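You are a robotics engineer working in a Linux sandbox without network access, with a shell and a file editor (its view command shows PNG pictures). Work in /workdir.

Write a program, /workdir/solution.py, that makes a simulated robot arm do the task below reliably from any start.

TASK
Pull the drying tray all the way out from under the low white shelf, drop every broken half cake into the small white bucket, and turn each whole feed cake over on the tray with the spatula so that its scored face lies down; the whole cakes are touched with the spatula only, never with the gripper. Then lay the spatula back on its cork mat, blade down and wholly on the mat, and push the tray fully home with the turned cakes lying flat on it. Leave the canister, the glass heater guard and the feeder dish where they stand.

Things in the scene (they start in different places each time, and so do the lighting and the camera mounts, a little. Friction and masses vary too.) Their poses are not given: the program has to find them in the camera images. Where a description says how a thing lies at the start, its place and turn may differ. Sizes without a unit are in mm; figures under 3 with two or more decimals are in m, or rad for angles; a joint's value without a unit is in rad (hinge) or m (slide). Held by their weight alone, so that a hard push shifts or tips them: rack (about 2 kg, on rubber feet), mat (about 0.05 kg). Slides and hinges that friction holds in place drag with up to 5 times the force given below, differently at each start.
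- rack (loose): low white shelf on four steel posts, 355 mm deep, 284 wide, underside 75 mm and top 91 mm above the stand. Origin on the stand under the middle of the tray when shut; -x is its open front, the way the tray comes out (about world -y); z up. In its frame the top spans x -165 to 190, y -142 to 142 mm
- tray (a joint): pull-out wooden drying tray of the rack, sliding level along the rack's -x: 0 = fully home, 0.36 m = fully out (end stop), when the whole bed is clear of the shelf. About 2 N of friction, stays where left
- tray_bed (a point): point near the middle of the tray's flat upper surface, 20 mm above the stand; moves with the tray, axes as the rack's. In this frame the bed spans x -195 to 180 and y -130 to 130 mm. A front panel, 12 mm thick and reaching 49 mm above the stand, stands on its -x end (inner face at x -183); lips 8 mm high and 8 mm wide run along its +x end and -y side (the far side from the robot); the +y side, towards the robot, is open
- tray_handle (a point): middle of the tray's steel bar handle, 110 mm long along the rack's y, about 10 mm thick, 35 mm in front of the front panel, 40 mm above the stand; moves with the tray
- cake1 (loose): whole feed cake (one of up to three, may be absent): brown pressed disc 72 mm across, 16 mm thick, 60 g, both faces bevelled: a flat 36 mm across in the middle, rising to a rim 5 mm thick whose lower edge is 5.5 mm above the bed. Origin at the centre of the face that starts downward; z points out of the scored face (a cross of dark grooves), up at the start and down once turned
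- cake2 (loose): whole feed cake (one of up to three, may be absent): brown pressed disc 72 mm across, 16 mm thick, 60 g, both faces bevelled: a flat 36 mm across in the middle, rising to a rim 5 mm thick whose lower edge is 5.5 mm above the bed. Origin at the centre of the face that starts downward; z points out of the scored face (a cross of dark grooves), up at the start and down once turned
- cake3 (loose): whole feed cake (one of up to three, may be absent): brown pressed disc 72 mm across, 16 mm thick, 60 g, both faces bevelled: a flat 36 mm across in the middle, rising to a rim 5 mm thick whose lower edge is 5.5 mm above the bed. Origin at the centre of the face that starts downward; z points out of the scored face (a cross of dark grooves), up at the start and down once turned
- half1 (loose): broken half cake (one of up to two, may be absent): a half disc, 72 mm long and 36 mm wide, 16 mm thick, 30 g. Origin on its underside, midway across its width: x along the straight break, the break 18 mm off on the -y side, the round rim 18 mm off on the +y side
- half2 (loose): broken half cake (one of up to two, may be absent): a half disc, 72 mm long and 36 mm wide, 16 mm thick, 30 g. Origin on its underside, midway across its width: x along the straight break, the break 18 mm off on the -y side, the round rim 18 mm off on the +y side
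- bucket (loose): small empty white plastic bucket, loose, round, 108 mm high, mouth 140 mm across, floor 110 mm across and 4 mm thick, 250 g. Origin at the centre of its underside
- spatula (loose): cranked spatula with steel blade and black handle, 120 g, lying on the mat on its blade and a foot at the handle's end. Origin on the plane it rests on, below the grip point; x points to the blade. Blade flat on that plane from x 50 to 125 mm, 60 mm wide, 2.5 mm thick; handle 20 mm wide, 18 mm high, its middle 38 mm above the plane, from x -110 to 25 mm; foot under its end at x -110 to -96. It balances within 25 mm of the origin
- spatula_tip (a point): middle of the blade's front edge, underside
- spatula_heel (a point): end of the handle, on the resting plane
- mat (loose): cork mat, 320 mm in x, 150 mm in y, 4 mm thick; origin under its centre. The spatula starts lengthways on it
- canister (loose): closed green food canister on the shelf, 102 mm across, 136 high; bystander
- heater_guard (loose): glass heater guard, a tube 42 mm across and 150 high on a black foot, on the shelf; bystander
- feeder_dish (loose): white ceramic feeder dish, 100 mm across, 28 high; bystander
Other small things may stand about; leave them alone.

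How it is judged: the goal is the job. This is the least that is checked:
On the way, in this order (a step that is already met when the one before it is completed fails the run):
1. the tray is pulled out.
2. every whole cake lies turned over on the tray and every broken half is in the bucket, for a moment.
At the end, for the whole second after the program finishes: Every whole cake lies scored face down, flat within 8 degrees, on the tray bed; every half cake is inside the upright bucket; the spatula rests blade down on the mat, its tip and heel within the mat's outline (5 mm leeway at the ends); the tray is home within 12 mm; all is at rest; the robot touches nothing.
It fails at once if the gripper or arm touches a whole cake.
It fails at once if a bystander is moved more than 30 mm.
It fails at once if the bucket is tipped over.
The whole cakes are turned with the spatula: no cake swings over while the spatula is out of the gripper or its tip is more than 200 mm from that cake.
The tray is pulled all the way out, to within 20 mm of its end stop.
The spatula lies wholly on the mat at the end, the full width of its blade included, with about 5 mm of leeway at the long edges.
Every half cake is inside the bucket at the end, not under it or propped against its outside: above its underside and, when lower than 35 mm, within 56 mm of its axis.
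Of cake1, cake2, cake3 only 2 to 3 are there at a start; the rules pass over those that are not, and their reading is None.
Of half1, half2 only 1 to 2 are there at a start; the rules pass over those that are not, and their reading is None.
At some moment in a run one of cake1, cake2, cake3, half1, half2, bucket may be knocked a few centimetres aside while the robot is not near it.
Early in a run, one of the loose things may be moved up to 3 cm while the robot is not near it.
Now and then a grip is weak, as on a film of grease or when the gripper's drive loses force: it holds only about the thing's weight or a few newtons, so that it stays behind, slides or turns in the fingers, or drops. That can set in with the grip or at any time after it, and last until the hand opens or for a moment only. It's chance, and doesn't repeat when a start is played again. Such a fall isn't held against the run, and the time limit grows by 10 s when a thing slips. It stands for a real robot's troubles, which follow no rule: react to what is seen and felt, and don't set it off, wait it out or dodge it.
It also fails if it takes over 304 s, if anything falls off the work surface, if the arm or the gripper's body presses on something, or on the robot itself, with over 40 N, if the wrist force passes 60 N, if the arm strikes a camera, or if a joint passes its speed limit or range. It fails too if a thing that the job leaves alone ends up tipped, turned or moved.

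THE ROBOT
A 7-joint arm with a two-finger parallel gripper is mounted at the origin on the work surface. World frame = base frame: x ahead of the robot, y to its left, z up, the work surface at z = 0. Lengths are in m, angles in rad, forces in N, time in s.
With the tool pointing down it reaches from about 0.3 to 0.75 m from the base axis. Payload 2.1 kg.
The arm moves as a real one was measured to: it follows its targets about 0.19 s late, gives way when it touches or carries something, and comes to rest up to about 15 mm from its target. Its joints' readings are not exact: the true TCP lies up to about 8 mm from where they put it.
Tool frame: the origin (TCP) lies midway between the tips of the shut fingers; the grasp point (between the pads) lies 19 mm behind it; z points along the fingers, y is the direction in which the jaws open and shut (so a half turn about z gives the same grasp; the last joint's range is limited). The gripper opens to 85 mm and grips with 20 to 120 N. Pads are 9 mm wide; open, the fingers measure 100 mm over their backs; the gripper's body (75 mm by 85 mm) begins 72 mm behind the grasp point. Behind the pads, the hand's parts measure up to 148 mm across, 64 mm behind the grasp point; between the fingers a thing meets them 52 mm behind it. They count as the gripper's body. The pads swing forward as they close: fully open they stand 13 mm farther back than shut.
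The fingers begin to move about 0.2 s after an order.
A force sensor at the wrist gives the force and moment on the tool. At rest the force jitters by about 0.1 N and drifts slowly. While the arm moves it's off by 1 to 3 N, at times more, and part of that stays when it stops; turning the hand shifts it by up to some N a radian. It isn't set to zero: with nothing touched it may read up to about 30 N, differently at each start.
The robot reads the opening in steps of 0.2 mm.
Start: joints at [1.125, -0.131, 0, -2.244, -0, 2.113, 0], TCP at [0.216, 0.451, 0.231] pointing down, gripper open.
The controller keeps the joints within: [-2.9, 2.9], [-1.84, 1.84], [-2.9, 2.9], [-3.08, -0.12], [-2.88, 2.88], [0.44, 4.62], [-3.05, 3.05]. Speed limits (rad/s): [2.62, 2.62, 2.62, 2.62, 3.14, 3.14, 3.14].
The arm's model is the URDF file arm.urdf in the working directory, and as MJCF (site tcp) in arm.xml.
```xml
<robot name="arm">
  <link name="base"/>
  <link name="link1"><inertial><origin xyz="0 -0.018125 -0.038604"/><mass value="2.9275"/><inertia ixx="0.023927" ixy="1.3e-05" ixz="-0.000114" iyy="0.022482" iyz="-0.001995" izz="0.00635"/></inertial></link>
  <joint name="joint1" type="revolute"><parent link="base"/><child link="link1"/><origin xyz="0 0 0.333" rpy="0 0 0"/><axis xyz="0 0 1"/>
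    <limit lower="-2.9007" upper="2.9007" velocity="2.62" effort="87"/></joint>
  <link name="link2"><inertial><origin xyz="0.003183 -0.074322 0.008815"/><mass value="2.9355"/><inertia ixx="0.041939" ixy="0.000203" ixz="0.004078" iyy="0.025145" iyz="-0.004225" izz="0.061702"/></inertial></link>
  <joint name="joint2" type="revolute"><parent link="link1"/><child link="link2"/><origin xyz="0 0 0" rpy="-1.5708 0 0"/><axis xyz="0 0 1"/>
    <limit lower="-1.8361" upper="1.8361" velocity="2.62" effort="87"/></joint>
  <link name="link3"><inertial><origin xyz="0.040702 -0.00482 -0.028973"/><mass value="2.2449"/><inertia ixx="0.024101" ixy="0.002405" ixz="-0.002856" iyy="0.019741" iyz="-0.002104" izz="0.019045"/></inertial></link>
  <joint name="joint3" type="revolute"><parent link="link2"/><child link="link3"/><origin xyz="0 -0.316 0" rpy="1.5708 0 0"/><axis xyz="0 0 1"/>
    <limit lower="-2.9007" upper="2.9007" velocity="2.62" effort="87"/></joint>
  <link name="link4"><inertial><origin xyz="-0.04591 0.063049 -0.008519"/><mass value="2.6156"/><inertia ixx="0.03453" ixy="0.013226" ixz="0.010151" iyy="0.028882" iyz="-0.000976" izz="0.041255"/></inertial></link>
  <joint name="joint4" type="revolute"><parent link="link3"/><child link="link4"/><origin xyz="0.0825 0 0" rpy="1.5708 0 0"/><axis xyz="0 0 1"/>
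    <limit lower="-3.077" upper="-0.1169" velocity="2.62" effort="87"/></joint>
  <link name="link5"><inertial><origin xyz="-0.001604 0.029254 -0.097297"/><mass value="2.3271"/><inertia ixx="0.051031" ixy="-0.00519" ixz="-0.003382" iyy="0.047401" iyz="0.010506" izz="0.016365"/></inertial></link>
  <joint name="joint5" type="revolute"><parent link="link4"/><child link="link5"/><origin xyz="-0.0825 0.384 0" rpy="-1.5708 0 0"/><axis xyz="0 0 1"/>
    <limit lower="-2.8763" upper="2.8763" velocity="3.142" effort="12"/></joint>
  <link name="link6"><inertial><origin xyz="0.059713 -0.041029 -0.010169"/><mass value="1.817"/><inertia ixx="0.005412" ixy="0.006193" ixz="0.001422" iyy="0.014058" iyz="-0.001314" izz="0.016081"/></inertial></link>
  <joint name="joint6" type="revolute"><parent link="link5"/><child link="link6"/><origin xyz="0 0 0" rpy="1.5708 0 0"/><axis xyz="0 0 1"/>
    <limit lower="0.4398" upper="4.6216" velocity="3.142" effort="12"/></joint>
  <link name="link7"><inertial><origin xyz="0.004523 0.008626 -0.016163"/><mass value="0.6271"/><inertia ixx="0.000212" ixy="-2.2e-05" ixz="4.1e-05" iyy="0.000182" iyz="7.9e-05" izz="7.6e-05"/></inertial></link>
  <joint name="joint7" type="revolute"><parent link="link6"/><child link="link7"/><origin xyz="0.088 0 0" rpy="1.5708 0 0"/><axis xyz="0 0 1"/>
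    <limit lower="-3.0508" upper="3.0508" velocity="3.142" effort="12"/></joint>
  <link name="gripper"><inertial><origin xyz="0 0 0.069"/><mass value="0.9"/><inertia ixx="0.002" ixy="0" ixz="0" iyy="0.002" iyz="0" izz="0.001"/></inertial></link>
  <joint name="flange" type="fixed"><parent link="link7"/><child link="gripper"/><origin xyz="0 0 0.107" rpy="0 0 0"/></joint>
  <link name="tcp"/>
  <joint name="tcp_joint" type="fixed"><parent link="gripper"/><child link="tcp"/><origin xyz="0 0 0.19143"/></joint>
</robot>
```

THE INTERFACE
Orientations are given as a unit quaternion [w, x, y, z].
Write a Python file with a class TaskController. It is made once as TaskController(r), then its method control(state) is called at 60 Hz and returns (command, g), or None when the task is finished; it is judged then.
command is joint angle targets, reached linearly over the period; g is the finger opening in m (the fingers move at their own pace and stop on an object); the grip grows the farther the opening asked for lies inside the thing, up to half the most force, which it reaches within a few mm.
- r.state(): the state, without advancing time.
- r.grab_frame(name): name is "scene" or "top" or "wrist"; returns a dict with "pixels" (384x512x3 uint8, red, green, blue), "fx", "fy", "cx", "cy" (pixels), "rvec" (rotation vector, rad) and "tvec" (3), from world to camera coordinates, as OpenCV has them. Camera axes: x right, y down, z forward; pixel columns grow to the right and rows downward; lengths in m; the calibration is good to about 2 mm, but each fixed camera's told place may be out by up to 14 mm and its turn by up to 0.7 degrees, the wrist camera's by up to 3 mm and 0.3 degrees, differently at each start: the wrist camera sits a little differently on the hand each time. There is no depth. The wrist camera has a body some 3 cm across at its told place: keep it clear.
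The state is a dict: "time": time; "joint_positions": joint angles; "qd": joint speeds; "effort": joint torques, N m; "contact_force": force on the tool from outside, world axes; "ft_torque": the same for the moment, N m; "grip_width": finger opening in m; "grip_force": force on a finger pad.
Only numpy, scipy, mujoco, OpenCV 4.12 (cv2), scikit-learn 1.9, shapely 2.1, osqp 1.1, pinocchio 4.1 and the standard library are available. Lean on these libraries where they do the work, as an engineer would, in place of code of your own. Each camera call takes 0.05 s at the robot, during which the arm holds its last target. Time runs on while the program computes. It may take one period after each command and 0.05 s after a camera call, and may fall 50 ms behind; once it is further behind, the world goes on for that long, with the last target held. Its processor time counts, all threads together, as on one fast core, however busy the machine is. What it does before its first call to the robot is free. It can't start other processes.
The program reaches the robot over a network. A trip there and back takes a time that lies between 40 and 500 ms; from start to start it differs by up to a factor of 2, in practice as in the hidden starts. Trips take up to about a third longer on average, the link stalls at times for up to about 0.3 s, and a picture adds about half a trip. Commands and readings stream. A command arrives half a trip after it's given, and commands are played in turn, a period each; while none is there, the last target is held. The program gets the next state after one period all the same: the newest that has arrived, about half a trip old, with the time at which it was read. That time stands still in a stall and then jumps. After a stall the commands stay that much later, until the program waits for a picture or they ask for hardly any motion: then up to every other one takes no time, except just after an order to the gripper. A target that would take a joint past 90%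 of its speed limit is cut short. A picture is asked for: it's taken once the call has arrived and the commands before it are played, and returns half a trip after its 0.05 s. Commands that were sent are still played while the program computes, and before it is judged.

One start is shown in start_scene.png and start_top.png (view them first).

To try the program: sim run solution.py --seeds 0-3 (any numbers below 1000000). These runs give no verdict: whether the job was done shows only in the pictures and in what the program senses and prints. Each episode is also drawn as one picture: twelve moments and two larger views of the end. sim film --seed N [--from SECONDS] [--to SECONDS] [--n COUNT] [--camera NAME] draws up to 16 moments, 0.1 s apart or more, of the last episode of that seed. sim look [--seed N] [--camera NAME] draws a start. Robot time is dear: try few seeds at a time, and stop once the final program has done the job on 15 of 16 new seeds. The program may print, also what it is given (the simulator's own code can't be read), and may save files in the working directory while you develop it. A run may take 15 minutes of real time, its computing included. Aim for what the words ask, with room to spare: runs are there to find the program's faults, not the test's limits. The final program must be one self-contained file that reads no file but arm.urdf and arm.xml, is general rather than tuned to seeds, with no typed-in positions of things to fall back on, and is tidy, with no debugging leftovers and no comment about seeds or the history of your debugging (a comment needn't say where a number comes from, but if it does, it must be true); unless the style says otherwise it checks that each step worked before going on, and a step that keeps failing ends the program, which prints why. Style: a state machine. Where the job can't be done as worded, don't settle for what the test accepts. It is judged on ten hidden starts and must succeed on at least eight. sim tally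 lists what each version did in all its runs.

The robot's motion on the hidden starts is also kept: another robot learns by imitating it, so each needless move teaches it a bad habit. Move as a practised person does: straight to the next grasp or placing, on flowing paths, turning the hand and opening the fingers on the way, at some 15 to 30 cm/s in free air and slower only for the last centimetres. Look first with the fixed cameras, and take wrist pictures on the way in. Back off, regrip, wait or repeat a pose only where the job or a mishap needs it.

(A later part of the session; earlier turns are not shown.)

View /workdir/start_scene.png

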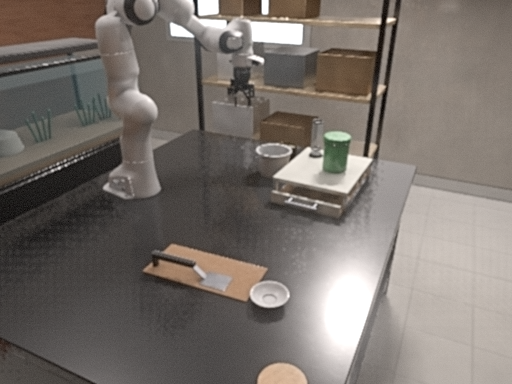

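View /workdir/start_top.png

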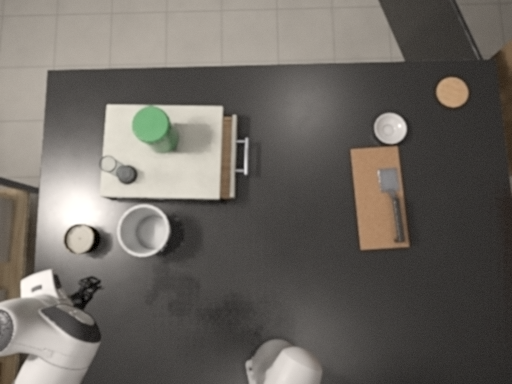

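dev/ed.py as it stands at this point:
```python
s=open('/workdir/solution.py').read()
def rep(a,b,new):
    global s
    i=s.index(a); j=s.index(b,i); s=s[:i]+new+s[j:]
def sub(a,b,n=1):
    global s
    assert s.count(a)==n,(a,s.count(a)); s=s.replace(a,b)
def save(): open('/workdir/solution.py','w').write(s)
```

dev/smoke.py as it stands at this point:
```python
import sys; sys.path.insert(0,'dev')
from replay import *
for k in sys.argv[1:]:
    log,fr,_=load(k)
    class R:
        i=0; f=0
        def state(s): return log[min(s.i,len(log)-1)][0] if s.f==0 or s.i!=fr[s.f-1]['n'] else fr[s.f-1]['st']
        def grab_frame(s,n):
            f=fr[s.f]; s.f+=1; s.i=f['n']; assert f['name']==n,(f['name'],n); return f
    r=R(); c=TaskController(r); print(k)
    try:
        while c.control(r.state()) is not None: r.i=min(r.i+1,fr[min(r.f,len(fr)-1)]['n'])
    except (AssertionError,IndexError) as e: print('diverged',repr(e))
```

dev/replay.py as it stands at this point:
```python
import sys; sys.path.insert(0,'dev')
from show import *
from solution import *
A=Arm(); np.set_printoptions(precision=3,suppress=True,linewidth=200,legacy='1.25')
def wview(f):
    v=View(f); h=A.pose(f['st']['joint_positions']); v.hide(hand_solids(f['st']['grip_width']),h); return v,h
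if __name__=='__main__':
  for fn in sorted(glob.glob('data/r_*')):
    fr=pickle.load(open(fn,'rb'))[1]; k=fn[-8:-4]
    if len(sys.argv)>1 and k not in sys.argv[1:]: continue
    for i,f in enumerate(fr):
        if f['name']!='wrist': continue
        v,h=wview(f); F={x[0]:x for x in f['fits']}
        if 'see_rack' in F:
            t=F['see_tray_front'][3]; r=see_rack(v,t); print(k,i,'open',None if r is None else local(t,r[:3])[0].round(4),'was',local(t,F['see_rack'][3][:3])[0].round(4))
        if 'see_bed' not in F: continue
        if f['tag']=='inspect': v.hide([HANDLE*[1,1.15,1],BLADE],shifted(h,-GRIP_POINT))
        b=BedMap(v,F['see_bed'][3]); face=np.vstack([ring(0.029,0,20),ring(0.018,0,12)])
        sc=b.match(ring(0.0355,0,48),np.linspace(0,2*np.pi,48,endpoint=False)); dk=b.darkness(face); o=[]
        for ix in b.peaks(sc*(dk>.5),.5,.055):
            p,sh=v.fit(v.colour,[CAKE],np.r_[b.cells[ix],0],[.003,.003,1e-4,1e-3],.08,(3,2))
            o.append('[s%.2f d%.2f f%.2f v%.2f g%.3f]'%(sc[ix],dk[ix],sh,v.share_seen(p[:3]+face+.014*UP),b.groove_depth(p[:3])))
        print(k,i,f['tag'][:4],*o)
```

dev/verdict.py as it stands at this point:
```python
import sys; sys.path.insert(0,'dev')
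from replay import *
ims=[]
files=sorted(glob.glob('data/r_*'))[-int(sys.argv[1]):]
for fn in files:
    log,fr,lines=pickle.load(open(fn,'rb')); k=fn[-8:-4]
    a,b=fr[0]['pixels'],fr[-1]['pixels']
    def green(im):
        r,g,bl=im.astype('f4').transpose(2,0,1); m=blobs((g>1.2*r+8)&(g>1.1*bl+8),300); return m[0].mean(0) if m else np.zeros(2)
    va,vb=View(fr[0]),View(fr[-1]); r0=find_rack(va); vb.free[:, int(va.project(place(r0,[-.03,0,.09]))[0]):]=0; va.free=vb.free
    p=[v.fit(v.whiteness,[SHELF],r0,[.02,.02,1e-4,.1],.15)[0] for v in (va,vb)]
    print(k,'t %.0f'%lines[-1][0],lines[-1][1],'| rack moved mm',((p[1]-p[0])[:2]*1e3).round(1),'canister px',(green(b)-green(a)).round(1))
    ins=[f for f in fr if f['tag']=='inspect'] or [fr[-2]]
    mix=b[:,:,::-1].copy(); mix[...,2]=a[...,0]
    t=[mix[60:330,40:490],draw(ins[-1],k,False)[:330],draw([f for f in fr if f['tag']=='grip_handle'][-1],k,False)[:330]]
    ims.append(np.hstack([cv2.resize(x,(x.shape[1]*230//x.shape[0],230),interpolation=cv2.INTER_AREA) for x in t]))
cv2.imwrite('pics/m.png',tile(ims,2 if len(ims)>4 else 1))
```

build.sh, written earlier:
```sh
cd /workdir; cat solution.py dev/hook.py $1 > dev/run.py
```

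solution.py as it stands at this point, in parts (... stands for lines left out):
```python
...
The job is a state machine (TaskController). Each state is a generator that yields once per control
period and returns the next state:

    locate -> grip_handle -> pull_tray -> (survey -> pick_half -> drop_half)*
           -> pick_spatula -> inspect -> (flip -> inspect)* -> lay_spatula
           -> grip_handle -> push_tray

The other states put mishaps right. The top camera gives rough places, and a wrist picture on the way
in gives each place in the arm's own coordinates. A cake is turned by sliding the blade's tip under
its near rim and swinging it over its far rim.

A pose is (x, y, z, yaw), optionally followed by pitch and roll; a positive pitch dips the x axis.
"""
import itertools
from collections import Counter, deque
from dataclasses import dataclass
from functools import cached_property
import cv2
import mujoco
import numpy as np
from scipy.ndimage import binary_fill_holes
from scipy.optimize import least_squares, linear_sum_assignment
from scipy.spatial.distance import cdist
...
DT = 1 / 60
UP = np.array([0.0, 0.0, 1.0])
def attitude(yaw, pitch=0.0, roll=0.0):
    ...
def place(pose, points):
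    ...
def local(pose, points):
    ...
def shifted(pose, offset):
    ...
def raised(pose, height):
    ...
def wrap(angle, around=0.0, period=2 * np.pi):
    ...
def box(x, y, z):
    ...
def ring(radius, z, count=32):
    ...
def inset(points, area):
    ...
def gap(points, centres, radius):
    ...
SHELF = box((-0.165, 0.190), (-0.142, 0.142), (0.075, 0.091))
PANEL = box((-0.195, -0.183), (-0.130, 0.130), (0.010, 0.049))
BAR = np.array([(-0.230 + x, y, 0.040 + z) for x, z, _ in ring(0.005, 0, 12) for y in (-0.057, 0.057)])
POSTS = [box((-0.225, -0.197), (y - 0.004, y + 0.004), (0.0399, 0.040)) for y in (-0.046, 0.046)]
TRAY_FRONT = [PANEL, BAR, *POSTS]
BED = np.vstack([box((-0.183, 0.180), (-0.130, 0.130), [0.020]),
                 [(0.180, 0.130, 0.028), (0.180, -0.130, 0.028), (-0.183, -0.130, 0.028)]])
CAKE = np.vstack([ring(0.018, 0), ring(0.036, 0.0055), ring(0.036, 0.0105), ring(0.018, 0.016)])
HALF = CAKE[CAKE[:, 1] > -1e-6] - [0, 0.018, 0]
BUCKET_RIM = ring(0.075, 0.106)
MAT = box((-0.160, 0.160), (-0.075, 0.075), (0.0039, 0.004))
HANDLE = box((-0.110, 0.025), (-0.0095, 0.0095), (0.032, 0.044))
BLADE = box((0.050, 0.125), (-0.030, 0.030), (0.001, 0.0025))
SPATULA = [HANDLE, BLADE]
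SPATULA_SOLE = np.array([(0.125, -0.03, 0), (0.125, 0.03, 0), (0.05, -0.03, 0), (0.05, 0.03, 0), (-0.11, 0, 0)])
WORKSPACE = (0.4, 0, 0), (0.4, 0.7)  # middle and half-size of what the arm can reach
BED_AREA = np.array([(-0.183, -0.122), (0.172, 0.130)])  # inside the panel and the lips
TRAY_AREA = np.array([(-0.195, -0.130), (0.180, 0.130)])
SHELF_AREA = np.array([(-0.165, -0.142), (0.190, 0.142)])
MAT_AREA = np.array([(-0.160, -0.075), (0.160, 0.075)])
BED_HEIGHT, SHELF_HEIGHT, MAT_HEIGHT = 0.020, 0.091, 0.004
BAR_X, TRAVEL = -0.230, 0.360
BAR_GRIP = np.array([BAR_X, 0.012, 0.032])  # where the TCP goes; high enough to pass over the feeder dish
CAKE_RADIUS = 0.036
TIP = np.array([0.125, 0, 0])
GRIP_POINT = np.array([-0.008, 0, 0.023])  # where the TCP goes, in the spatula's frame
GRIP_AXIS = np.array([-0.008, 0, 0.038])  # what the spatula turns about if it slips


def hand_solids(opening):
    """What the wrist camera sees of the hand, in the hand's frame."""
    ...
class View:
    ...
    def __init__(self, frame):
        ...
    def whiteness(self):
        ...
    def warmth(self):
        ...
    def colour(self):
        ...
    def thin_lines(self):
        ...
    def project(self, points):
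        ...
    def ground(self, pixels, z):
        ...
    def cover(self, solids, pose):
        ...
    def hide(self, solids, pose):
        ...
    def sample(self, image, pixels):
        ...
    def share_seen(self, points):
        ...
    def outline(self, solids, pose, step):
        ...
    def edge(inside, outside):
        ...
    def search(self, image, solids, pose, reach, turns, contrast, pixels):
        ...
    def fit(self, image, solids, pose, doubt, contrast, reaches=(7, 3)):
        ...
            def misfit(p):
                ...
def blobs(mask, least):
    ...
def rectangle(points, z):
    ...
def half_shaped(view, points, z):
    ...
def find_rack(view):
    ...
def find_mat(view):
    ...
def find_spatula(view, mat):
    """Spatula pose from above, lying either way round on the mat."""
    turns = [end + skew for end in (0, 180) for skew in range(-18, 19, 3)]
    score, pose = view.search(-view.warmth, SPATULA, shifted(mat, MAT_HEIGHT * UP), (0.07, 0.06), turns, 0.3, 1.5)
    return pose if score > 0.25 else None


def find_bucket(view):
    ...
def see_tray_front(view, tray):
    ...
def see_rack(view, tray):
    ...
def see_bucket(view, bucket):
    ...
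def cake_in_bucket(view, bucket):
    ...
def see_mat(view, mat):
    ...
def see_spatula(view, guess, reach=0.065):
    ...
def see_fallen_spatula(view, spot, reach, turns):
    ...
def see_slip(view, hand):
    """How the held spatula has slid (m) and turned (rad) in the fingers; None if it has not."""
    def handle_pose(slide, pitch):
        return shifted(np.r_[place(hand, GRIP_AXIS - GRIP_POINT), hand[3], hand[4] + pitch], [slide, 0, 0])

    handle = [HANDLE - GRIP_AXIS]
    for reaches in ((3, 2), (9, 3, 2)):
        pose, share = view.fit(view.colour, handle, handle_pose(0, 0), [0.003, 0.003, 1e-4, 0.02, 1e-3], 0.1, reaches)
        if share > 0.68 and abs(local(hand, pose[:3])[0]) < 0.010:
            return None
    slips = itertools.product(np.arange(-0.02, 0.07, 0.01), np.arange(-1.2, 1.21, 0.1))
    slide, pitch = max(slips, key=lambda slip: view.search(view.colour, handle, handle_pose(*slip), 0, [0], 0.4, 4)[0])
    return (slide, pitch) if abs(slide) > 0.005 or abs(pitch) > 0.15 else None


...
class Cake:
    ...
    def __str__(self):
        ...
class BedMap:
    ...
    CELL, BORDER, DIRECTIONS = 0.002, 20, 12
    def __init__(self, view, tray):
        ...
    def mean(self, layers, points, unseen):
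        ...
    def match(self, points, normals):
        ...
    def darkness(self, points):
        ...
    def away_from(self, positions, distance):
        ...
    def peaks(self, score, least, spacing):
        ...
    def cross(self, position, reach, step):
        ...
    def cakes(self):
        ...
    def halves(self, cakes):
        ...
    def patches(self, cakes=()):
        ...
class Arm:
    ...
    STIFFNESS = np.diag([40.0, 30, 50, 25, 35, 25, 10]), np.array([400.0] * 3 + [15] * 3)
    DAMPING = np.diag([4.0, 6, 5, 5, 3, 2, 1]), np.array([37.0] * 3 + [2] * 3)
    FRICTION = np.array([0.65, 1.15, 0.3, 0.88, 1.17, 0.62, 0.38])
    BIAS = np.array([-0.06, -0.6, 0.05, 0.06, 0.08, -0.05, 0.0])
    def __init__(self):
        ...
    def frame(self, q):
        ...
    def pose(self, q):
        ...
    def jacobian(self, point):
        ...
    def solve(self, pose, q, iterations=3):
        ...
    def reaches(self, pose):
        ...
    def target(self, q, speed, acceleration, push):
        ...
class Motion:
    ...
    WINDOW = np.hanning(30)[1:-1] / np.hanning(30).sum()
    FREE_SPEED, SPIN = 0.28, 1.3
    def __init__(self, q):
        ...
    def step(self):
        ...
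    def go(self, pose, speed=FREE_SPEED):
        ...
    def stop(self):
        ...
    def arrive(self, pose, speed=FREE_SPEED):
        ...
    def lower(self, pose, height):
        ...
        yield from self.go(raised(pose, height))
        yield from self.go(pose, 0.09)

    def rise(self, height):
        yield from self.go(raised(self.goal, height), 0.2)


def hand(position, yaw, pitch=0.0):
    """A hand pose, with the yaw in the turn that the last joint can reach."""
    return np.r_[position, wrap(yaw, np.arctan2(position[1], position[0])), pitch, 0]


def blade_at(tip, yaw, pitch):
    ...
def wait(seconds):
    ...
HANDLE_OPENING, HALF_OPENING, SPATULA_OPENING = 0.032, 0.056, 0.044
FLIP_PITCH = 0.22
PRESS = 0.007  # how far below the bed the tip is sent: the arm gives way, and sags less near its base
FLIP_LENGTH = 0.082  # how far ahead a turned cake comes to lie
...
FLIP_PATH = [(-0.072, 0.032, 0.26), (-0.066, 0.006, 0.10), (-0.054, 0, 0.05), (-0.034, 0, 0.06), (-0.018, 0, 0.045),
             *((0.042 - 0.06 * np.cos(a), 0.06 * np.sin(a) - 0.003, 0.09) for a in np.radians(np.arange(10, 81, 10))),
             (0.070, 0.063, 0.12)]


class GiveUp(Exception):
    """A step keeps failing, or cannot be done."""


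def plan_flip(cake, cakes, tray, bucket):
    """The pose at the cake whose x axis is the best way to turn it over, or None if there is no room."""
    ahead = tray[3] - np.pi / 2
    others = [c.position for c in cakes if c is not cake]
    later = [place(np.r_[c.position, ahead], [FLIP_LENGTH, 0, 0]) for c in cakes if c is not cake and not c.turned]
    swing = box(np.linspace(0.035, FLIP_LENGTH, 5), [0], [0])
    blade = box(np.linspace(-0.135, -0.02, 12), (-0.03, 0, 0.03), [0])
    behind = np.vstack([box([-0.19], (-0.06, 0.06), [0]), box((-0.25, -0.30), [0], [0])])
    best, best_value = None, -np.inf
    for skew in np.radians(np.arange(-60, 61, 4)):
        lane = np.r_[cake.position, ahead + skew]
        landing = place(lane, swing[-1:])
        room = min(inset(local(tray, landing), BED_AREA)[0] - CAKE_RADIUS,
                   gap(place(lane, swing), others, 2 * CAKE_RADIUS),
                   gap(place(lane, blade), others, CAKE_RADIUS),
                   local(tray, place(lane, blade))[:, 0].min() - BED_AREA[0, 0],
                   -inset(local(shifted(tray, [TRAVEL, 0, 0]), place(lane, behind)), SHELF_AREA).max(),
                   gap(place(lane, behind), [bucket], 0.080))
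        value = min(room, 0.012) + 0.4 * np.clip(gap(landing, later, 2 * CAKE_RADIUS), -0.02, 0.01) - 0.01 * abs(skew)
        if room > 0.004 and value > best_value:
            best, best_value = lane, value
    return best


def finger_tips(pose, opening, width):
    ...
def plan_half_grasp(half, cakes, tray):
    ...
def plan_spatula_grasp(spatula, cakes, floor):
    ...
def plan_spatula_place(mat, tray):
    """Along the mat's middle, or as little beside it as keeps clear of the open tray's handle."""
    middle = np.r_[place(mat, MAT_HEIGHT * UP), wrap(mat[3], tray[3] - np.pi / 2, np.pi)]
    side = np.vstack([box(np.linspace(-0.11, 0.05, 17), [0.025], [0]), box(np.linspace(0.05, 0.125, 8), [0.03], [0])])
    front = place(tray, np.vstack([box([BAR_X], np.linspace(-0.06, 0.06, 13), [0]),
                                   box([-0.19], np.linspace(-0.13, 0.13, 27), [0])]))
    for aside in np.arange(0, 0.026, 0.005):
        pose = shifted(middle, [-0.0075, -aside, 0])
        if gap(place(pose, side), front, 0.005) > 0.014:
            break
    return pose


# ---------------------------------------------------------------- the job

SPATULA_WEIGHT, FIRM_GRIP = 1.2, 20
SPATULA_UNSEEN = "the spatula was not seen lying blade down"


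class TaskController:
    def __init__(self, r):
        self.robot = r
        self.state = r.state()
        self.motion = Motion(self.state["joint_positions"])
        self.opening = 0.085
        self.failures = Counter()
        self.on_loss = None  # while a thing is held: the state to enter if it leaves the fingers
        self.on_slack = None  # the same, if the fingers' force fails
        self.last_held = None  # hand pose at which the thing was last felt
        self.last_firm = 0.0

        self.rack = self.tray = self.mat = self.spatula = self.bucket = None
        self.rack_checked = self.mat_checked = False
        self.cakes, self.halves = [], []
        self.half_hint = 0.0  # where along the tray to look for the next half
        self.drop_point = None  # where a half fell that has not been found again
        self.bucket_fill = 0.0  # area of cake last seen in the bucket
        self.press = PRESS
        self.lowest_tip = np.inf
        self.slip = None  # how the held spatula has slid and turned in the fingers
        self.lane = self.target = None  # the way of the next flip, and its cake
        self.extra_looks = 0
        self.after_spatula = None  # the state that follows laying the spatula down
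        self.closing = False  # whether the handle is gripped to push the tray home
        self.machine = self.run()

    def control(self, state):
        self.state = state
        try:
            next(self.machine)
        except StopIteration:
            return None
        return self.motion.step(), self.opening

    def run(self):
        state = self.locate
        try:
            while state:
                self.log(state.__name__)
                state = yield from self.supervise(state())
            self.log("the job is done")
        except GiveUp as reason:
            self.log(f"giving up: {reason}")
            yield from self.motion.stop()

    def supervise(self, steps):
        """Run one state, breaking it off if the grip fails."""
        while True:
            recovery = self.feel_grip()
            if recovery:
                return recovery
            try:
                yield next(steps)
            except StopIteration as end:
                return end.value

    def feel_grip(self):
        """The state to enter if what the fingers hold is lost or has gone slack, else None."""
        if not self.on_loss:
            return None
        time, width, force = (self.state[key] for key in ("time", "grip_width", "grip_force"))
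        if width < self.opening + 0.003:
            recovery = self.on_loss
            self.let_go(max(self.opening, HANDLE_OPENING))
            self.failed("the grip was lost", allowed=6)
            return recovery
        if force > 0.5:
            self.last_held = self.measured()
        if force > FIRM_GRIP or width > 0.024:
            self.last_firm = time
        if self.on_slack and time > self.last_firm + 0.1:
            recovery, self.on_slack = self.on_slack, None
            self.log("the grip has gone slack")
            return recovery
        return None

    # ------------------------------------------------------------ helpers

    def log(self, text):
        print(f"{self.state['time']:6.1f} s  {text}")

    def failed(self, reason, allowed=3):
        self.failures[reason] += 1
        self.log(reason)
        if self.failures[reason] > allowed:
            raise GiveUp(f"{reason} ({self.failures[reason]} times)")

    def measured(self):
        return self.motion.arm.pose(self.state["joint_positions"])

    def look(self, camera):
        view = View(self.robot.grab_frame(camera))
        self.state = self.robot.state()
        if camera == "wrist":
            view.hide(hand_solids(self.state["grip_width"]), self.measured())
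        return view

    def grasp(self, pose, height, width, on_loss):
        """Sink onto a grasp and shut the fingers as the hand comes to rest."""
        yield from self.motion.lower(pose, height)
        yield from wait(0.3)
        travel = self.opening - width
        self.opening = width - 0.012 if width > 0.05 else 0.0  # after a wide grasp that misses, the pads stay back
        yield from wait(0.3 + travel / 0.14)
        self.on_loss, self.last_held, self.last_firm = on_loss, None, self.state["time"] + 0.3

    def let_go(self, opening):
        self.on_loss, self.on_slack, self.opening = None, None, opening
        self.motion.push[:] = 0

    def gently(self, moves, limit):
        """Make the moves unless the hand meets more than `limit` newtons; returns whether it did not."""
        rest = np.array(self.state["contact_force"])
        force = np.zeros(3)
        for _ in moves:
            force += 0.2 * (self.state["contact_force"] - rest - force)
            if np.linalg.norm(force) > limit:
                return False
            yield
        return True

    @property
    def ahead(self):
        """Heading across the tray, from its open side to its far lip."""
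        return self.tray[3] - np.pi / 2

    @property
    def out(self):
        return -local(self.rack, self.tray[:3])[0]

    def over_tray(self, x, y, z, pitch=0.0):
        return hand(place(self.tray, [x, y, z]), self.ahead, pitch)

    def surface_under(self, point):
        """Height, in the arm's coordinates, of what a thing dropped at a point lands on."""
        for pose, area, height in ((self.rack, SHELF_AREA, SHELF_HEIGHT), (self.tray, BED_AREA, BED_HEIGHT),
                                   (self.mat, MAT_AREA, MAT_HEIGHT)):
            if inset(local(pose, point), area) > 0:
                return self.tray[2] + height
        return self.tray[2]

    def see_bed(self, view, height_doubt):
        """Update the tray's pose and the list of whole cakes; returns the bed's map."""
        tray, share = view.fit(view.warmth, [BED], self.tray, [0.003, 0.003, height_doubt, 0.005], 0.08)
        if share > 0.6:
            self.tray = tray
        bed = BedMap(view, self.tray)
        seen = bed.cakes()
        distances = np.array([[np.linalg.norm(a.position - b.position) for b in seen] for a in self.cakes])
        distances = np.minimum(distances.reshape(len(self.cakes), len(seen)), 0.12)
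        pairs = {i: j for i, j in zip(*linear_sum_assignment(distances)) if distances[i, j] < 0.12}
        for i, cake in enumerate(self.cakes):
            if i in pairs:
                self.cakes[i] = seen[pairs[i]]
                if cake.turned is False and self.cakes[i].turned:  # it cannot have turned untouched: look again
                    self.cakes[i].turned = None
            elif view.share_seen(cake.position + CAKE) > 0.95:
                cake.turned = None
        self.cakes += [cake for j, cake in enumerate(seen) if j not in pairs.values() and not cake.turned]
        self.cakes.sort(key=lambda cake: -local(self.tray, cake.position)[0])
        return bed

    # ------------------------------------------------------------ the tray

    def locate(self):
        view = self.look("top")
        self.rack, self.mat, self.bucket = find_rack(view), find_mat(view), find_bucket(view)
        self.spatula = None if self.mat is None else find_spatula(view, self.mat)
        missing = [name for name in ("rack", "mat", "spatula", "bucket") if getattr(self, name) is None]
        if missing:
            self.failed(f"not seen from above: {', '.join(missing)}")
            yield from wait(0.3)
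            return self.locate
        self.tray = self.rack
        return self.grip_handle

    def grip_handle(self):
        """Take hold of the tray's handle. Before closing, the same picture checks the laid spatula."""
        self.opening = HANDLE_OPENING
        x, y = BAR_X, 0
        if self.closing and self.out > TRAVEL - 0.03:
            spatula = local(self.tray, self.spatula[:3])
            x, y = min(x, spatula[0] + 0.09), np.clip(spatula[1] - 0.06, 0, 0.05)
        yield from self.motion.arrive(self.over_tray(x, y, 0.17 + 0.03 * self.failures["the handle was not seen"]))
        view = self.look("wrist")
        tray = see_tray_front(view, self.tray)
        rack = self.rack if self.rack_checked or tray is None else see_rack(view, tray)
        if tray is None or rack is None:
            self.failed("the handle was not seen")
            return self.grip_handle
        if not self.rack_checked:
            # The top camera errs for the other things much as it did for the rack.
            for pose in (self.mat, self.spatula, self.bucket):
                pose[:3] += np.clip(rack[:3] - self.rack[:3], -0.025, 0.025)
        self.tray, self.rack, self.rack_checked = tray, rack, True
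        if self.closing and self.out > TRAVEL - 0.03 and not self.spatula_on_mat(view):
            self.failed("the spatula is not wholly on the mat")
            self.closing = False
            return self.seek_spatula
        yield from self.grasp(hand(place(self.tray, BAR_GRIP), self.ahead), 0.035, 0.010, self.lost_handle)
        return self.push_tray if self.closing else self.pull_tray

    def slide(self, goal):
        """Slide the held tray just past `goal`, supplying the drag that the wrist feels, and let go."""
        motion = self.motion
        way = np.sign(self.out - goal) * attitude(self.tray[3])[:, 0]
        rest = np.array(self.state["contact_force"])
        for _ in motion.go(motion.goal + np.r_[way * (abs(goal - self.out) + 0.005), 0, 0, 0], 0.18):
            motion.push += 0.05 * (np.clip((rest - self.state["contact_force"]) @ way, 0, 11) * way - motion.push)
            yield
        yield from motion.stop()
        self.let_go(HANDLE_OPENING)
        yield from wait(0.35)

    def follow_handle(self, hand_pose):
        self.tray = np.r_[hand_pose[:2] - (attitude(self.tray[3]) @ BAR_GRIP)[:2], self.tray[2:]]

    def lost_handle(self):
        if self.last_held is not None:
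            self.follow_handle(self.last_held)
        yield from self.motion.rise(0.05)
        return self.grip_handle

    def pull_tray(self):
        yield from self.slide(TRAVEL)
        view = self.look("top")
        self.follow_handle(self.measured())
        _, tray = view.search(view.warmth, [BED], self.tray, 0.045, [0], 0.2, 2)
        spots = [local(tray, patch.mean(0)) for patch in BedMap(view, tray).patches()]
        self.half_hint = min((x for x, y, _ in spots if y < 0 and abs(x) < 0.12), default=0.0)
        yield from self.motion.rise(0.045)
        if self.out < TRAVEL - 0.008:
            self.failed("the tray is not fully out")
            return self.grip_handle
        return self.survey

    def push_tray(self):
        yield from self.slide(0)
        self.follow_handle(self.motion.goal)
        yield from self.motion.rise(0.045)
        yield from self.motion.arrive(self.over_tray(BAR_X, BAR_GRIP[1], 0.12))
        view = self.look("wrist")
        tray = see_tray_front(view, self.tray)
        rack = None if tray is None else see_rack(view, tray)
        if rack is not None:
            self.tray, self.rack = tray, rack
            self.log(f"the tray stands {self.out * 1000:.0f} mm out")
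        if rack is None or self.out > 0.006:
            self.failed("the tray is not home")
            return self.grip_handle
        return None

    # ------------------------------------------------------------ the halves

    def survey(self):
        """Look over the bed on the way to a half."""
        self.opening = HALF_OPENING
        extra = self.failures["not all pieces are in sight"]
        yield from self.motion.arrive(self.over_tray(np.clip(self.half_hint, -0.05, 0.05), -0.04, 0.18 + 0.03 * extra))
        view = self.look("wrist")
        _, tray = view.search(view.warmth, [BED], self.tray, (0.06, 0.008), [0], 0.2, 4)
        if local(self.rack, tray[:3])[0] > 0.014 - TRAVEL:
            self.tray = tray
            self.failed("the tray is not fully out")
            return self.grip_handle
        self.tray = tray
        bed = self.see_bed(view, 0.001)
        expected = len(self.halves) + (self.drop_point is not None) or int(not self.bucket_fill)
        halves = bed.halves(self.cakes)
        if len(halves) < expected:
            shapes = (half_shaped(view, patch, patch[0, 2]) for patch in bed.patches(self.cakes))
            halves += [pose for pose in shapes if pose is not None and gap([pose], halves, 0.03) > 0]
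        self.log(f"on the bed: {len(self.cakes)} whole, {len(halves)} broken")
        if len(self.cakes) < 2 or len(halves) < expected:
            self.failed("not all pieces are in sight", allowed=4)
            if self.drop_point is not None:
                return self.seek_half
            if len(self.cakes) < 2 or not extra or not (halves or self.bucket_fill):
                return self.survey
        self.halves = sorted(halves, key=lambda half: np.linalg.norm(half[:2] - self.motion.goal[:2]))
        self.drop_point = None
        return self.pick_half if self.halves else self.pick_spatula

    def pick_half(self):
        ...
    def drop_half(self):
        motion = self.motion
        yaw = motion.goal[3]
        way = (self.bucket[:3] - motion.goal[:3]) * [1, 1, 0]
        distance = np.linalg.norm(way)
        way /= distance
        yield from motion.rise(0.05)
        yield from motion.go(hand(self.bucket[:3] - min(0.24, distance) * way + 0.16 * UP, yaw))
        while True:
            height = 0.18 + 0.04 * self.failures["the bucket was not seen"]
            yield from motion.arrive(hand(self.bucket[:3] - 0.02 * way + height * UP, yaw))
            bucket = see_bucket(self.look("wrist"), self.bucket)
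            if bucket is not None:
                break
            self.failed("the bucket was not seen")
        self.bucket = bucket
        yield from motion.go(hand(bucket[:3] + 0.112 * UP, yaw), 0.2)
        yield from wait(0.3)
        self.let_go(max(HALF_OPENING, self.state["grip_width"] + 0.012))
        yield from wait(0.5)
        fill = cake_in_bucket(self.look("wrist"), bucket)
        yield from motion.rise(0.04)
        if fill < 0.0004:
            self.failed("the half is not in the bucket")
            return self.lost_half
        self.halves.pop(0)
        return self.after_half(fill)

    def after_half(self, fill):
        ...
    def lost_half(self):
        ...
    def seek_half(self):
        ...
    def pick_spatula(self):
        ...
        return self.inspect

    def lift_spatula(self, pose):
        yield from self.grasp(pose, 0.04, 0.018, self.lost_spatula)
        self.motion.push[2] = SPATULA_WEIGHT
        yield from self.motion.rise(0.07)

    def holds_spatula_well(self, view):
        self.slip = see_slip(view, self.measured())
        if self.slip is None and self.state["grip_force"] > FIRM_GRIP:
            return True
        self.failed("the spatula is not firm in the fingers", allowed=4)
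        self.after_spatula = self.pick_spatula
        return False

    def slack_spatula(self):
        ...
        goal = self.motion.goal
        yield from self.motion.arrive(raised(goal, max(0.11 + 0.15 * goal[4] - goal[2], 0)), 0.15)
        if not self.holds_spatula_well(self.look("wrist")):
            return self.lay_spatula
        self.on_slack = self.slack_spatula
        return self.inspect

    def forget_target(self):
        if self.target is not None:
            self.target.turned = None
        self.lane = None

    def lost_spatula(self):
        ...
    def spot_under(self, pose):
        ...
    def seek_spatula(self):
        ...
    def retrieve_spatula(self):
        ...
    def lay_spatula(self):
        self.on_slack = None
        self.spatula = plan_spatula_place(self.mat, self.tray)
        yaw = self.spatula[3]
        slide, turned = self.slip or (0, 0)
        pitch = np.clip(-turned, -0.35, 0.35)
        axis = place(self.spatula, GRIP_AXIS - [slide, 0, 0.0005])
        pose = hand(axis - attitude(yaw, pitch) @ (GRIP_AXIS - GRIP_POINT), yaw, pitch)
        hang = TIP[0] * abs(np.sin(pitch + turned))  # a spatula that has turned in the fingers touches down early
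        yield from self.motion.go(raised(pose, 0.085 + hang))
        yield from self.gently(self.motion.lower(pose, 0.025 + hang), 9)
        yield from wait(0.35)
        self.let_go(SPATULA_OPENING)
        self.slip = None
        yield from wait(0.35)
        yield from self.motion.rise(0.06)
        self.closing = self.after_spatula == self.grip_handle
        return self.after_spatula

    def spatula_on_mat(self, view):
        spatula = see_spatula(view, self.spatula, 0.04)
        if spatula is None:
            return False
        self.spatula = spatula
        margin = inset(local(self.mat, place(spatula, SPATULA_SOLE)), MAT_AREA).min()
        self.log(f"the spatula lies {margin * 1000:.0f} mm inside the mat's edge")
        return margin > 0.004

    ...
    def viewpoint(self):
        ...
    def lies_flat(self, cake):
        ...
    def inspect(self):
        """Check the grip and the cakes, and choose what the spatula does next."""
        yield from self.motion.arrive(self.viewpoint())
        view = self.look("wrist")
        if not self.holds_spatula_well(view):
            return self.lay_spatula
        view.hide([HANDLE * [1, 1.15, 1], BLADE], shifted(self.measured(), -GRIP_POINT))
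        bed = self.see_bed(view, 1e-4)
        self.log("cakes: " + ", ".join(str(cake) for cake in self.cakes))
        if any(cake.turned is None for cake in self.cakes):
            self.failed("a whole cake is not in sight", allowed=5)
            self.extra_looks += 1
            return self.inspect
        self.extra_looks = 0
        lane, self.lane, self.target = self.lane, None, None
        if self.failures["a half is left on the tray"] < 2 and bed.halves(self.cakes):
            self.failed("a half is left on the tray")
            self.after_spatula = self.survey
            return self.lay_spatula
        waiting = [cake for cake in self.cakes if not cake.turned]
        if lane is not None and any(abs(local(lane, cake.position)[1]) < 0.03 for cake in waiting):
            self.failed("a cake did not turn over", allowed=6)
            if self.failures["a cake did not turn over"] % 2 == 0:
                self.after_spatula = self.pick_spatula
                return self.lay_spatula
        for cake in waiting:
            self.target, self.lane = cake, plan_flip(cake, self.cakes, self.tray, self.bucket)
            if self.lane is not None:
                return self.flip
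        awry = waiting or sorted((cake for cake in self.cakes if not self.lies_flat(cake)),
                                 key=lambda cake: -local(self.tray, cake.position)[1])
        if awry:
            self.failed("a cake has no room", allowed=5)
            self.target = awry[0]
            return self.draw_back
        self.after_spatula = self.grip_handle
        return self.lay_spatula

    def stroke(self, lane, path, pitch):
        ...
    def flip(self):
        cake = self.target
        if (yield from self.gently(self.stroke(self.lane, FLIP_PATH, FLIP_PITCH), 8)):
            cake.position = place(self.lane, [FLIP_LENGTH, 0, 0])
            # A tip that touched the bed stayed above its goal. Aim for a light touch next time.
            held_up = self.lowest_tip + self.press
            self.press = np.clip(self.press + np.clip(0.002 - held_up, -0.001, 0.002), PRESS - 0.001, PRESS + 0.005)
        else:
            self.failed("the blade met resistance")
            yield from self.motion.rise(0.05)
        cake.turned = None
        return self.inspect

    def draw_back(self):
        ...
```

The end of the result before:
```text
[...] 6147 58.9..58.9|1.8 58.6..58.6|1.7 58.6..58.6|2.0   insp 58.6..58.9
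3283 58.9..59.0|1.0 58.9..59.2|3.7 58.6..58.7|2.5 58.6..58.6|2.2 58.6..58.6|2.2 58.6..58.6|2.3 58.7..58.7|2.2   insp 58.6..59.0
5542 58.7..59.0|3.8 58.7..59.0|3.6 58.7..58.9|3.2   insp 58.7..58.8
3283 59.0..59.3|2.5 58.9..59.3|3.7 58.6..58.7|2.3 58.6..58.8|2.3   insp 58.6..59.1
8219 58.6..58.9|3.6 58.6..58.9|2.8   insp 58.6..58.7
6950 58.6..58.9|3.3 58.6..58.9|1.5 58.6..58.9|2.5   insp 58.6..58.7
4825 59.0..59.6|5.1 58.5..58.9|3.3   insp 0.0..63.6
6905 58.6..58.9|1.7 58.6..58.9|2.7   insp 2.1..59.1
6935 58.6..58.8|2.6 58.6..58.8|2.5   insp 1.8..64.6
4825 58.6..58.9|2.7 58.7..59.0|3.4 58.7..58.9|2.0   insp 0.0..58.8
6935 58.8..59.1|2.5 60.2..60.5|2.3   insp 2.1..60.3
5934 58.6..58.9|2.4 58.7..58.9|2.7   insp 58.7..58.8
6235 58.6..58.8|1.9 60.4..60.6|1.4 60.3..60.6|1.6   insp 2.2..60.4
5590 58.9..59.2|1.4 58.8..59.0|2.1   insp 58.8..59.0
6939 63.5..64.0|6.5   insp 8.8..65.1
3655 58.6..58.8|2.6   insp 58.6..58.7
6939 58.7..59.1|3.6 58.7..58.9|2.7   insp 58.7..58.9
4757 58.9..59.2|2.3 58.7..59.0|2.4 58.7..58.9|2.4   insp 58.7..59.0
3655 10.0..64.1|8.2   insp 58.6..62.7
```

```bash
cd /workdir && python - <<'E'
import sys; sys.path.insert(0,'dev')
from ed import *
sub("for skew in range(-18, 19, 3)]","for skew in range(-24, 25, 3)]")
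sub("np.arange(-1.2, 1.21, 0.1))","np.arange(-1.2, 1.61, 0.1))")
# grip feeling
rep("        time, width, force = (self.state","    # ------------------------------------------------------------ helpers",'''        width, force = self.state["grip_width"], self.state["grip_force"]
        if width < self.opening + 0.003:
            recovery = self.on_loss
            self.let_go(max(self.opening, HANDLE_OPENING))
            self.failed("the grip was lost", allowed=6)
            return recovery
        if force > 0.5:
            self.last_held = self.measured()
        self.firm_for += DT * (force > FIRM_GRIP)
        if self.on_slack and self.firm_for > 0.1 and force < FIRM_GRIP:
            recovery, self.on_slack = self.on_slack, None
            self.failed("the grip has gone slack", allowed=4)
            return recovery
        return None

''')
sub("self.last_firm = 0.0\n","self.firm_for = 0.0  # how long it has been held firmly\n")
sub('self.on_loss, self.last_held, self.last_firm = on_loss, None, self.state["time"] + 0.3','self.on_loss, self.last_held, self.firm_for = on_loss, None, 0.0')
sub("SPATULA_WEIGHT, FIRM_GRIP = 1.2, 20","SPATULA_WEIGHT, BUCKET_WEIGHT, FIRM_GRIP = 1.2, 2.5, 40")
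rep("    def holds_spatula_well","    def forget_target",'''    def back_off(self):
        """Draw the blade out from under whatever it may have caught on, and lift it clear."""
        here = self.measured()
        if self.lane is not None and here[2] < 0.12:
            yield from self.motion.go(np.r_[place(here[:4], [-0.03, 0, 0]), self.motion.goal[3:]], 0.12)
        yield from self.motion.rise(max(0.13 - self.motion.goal[2], 0))

    def slack_spatula(self):
        """Even a brief loss of force lets the spatula turn: see how it hangs, to lay it down and take it anew."""
        yield from self.back_off()
        yield from self.motion.stop()
        self.forget_target()
        self.slip = see_slip(self.look("wrist"), self.measured()) or (0, 0)
        self.after_spatula = self.pick_spatula
        return self.lay_spatula

''')
sub('''        if not self.holds_spatula_well(view):
            return self.lay_spatula
        view.hide(''','''        self.slip = see_slip(view, self.measured())
        if self.slip or self.state["grip_force"] < FIRM_GRIP:
            self.failed("the spatula is not firm in the fingers", allowed=4)
            self.lane, self.after_spatula = None, self.pick_spatula
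            return self.lay_spatula
        view.hide(''')
rep("        hang = TIP[0]","        yield from wait(0.35)",'''        if self.slip:
            yield from self.motion.rise(max(pose[2] + 0.16 - self.motion.goal[2], 0))
            yield from self.gently(self.roll_down(pose, pitch + turned), 12)
        else:
            yield from self.motion.go(raised(pose, 0.085))
            yield from self.gently(self.motion.lower(pose, 0.025), 9)
''')
sub('''    def spatula_on_mat''','''    def roll_down(self, pose, hang):
        """Set the low end of a spatula that hangs askew on the mat, and swing the hand down about that end."""
        arc = [np.r_[place(pose[:4], [np.sign(a) * TIP[0] * (1 - np.cos(a)), 0, TIP[0] * abs(np.sin(a))]), pose[3:]]
               for a in np.linspace(hang, 0, 6)]
        yield from self.motion.go(np.r_[arc[0][:2], pose[2] + 0.16, pose[3:]], 0.2)
        yield from self.motion.lower(arc[0], 0.025)
        for step in arc[1:]:
            yield from self.motion.go(step, 0.09)

    def spatula_on_mat''')
sub('''            self.failed("the blade met resistance")
            yield from self.motion.rise(0.05)
''','''            self.failed("the blade met resistance")
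            yield from self.back_off()
''')
sub('''        if (yield from self.gently(self.stroke(self.lane, FLIP_PATH, FLIP_PITCH), 8)):
''','''        yield from self.stroke(self.lane, FLIP_PATH[:1], FLIP_PITCH)
        if (yield from self.gently(self.stroke(self.lane, FLIP_PATH[1:], FLIP_PITCH), 7)):
''')
# bucket
sub("def plan_flip(cake, cakes, tray, bucket):","def plan_flip(cake, cakes, tray, buckets):")
sub("gap(place(lane, behind), [bucket], 0.080))","gap(place(lane, behind), buckets, 0.080))")
sub("plan_flip(cake, self.cakes, self.tray, self.bucket)","plan_flip(cake, self.cakes, self.tray, [self.bucket])")
sub('''        self.tray = self.rack
        return self.grip_handle
''','''        self.tray = self.rack
        return self.move_bucket if self.bucket_in_way() else self.grip_handle
''')
sub('''        return self.pick_half if self.halves else self.pick_spatula
''','''        return self.pick_half if self.halves else self.after_halves()
''')
sub('''            return self.survey
        return self.pick_spatula

''','''            return self.survey
        return self.after_halves()

    def after_halves(self):
        return self.move_bucket if self.bucket_in_way() else self.pick_spatula

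''')
sub('''    # ------------------------------------------------------------ the halves
''','''    # ------------------------------------------------------------ the bucket

    def bucket_in_way(self):
        """Whether the bucket stands in the tray's path, or leaves no way to turn a cake."""
        if not self.cakes:
            x, y, _ = local(self.rack, self.bucket[:3])
            return x < SHELF_AREA[0, 0] and abs(y) < TRAY_AREA[1, 1] + 0.09
        return any(plan_flip(cake, self.cakes, self.tray, [self.bucket]) is None
                   and plan_flip(cake, self.cakes, self.tray, []) is not None for cake in self.cakes)

    def see_bucket_from(self, offset, yaw):
        """Fly to an offset from the bucket and find it afresh."""
        while True:
            height = 0.04 * self.failures["the bucket was not seen"]
            yield from self.motion.arrive(hand(self.bucket[:3] + offset + height * UP, yaw))
            bucket = see_bucket(self.look("wrist"), self.bucket)
            if bucket is not None:
                self.bucket = bucket
                return
            self.failed("the bucket was not seen")

    def move_bucket(self):
        """Carry the bucket by its rim to the side of the shelf."""
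        motion = self.motion
        self.opening = HANDLE_OPENING
        yield from self.see_bucket_from(0.2 * UP, self.ahead)
        if not self.bucket_in_way():
            return self.pick_spatula if self.cakes else self.grip_handle
        self.failed("the bucket is in the way")
        x, y, z = local(self.rack, self.bucket[:3])
        aside = max(y, SHELF_AREA[1, 1] + 0.12)
        stops = [place(self.rack, [along, aside, z]) for along in (x, max(x + 0.05, SHELF_AREA[0, 0] + 0.075))]
        rim = attitude(self.ahead) @ BUCKET_GRIP
        grips = [hand(spot + rim, self.ahead, roll=BUCKET_SLANT) for spot in (self.bucket[:3], *stops)]
        yield from self.grasp(grips[0], 0.05, 0.003, None)
        motion.push[2] = BUCKET_WEIGHT
        for grip in grips:
            yield from motion.go(raised(grip, 0.018), 0.18)
        yield from motion.go(grips[-1], 0.06)
        yield from wait(0.35)
        self.let_go(HANDLE_OPENING)
        self.bucket = np.r_[stops[-1], 0]
        yield from wait(0.35)
        yield from motion.rise(0.06)
        return self.move_bucket

    # ------------------------------------------------------------ the halves
''')
rep('''        while True:
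            height = 0.18 + 0.04''',"        yield from wait(0.3)",'''        yield from self.see_bucket_from(0.18 * UP - 0.02 * way, yaw)
        yield from motion.go(hand(self.bucket[:3] + 0.112 * UP, yaw), 0.2)
''')
sub('cake_in_bucket(self.look("wrist"), bucket)','cake_in_bucket(self.look("wrist"), self.bucket)')
sub("def hand(position, yaw, pitch=0.0):","def hand(position, yaw, pitch=0.0, roll=0.0):")
sub("np.arctan2(position[1], position[0])), pitch, 0]","np.arctan2(position[1], position[0])), pitch, roll]")
sub("CAKE_RADIUS = 0.036\n","BUCKET_GRIP, BUCKET_SLANT = np.array([0, -0.066, 0.082]), 0.14  # where the TCP goes on the wall, and the wall's lean\nCAKE_RADIUS = 0.036\n")
sub("The other states put mishaps right.","The other states clear the way or put mishaps right.")
save()
E
awk 'length>120{print FILENAME": "FNR": "length}' solution.py; sed -n 1,16p solution.py; python dev/smoke.py 4757 | tail -4; python - <<'E'
import sys,time; sys.path.insert(0,'dev')
from replay import *
f=load('3655')[1][11]; v,h=wview(f); t=time.process_time(); print(see_slip(v,h),time.process_time()-t)
E
cat > dev/f6.py <<'E'
VERBOSE=True
def FAULT(s,out):
    t,n,c=s._tag,s._n,s._cnt
    if t=='flip' and c[t]==1 and 70<n<88: return out[0],.0203
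    return out
E
sh dev/build.sh dev/f6.py; cp dev/run.py dev/runf6.py; sh dev/build.sh
(sim run dev/run.py --seeds 105,210,225 > /tmp/a.txt 2>&1 &  sim run dev/runf6.py --seeds 101 > /tmp/b.txt 2>&1; wait); cat /tmp/a.txt /tmp/b.txt | grep -vE "drawn|printed"; python dev/verdict.py 4
```

View /workdir/pics/m.png

```text
"""Turn the feed cakes on the drying tray.

The job is a state machine (TaskController). Each state is a generator that yields once per control
period and returns the next state:

    locate -> grip_handle -> pull_tray -> (survey -> pick_half -> drop_half)*
           -> pick_spatula -> inspect -> (flip -> inspect)* -> lay_spatula
           -> grip_handle -> push_tray

The other states clear the way or put mishaps right. The top camera gives rough places, and a wrist picture on the way
in gives each place in the arm's own coordinates. A cake is turned by sliding the blade's tip under
its near rim and swinging it over its far rim.

A pose is (x, y, z, yaw), optionally followed by pitch and roll; a positive pitch dips the x axis.
"""
import itertools
  48.7 s  the spatula lies 38 mm inside the mat's edge
  50.3 s  push_tray
  54.4 s  the tray stands 1 mm out
  54.4 s  the job is done
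(-0.01, 0.9000000000000019) 0.07630426899999998
seed 105: ran (102.25 s, 1.56 s of it while the program computed)
  peaks (forces smoothed over 0.04 s; joint_speed as a share of its limit): {'wrist_N': 17.54, 'joint_speed': 0.39}
       2.4 s  the bucket is in the way
      17.0 s  on the bed: 2 whole, 1 broken
      30.7 s  the spatula is not firm in the fingers
      38.6 s  the grip has gone slack
      47.8 s  the spatula is not firm in the fingers
      57.3 s  the spatula is not firm in the fingers
      66.8 s  the spatula is not firm in the fingers
      76.4 s  cakes: scored face up, scored face up
      81.2 s  cakes: turned, scored face up
      83.9 s  the blade met resistance
      86.5 s  cakes: turned, scored face up
      86.5 s  a cake did not turn over
      89.8 s  the blade met resistance
      92.9 s  cakes: turned, scored face up
      92.9 s  a cake did not turn over
     100.4 s  the spatula is not firm in the fingers
     100.4 s  giving up: the spatula is not firm in the fingers (5 times)
    saved data/r_06082113_2411.pkl
seed 210: ran (57.48 s, 1.15 s of it while the program computed)
  peaks (forces smoothed over 0.04 s; joint_speed as a share of its limit): {'wrist_N': 11.7, 'joint_speed': 0.33}
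       9.8 s  on the bed: 3 whole, 2 broken
      18.7 s  on the bed: 3 whole, 1 broken
      32.5 s  cakes: scored face up, scored face up, scored face up
      37.3 s  cakes: turned, scored face up, scored face up
      42.0 s  cakes: turned, turned, scored face up
      46.8 s  cakes: turned, turned, turned
      50.1 s  the spatula lies 40 mm inside the mat's edge
      55.7 s  the tray stands 1 mm out
      55.7 s  the job is done
    saved data/r_06082005_4944.pkl
seed 225: ran (45.23 s, 0.85 s of it while the program computed)
  peaks (forces smoothed over 0.04 s; joint_speed as a share of its limit): {'wrist_N': 9.67, 'joint_speed': 0.37}
       9.7 s  on the bed: 2 whole, 1 broken
      24.2 s  cakes: scored face up, scored face up
      29.2 s  cakes: turned, scored face up
      34.2 s  cakes: turned, turned
      37.8 s  the spatula lies 38 mm inside the mat's edge
      43.5 s  the tray stands 2 mm out
      43.5 s  the job is done
    saved data/r_06081942_5605.pkl
3 run
seed 101: ran (70.56 s, 1.34 s of it while the program computed)
  peaks (forces smoothed over 0.04 s; joint_speed as a share of its limit): {'wrist_N': 10.95, 'joint_speed': 0.36}
       0.0 s  locate
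       0.2 s  grip_handle
       4.5 s  pull_tray
       7.9 s  survey
       9.8 s  on the bed: 2 whole, 2 broken
       9.8 s  pick_half
      11.6 s  drop_half
      15.8 s  survey
      18.3 s  on the bed: 2 whole, 1 broken
      18.3 s  pick_half
      20.0 s  drop_half
      24.5 s  pick_spatula
      29.9 s  inspect
      32.5 s  cakes: scored face up, scored face up
      32.5 s  flip
      34.1 s  the grip has gone slack
      34.1 s  slack_spatula
      34.6 s  the grip was lost
      34.6 s  lost_spatula
      34.7 s  seek_spatula
      35.9 s  retrieve_spatula
      39.4 s  lay_spatula
      44.1 s  pick_spatula
      47.3 s  inspect
      49.3 s  cakes: scored face up, scored face up
      49.3 s  flip
      53.0 s  inspect
      54.5 s  cakes: turned, scored face up
      54.5 s  flip
      58.1 s  inspect
      59.4 s  cakes: turned, turned
      59.4 s  lay_spatula
      61.7 s  grip_handle
      63.0 s  the spatula lies 41 mm inside the mat's edge
      64.7 s  push_tray
      68.8 s  the tray stands 1 mm out
      68.8 s  the job is done
    saved data/r_06082023_3655.pkl
1 run
5605 t 43 the job is done | rack moved mm [-0.1  0.3] canister px [0. 0.]
4944 t 56 the job is done | rack moved mm [-0.1  1.1] canister px [-0.3  0.1]
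3655 t 69 the job is done | rack moved mm [-0.2 -0.2] canister px [ 0.1 -0. ]
2411 t 100 giving up: the spatula is not firm in the fingers (5 times) | rack moved mm [-0.1 -0.2] canister px [0.1 0.1]
```

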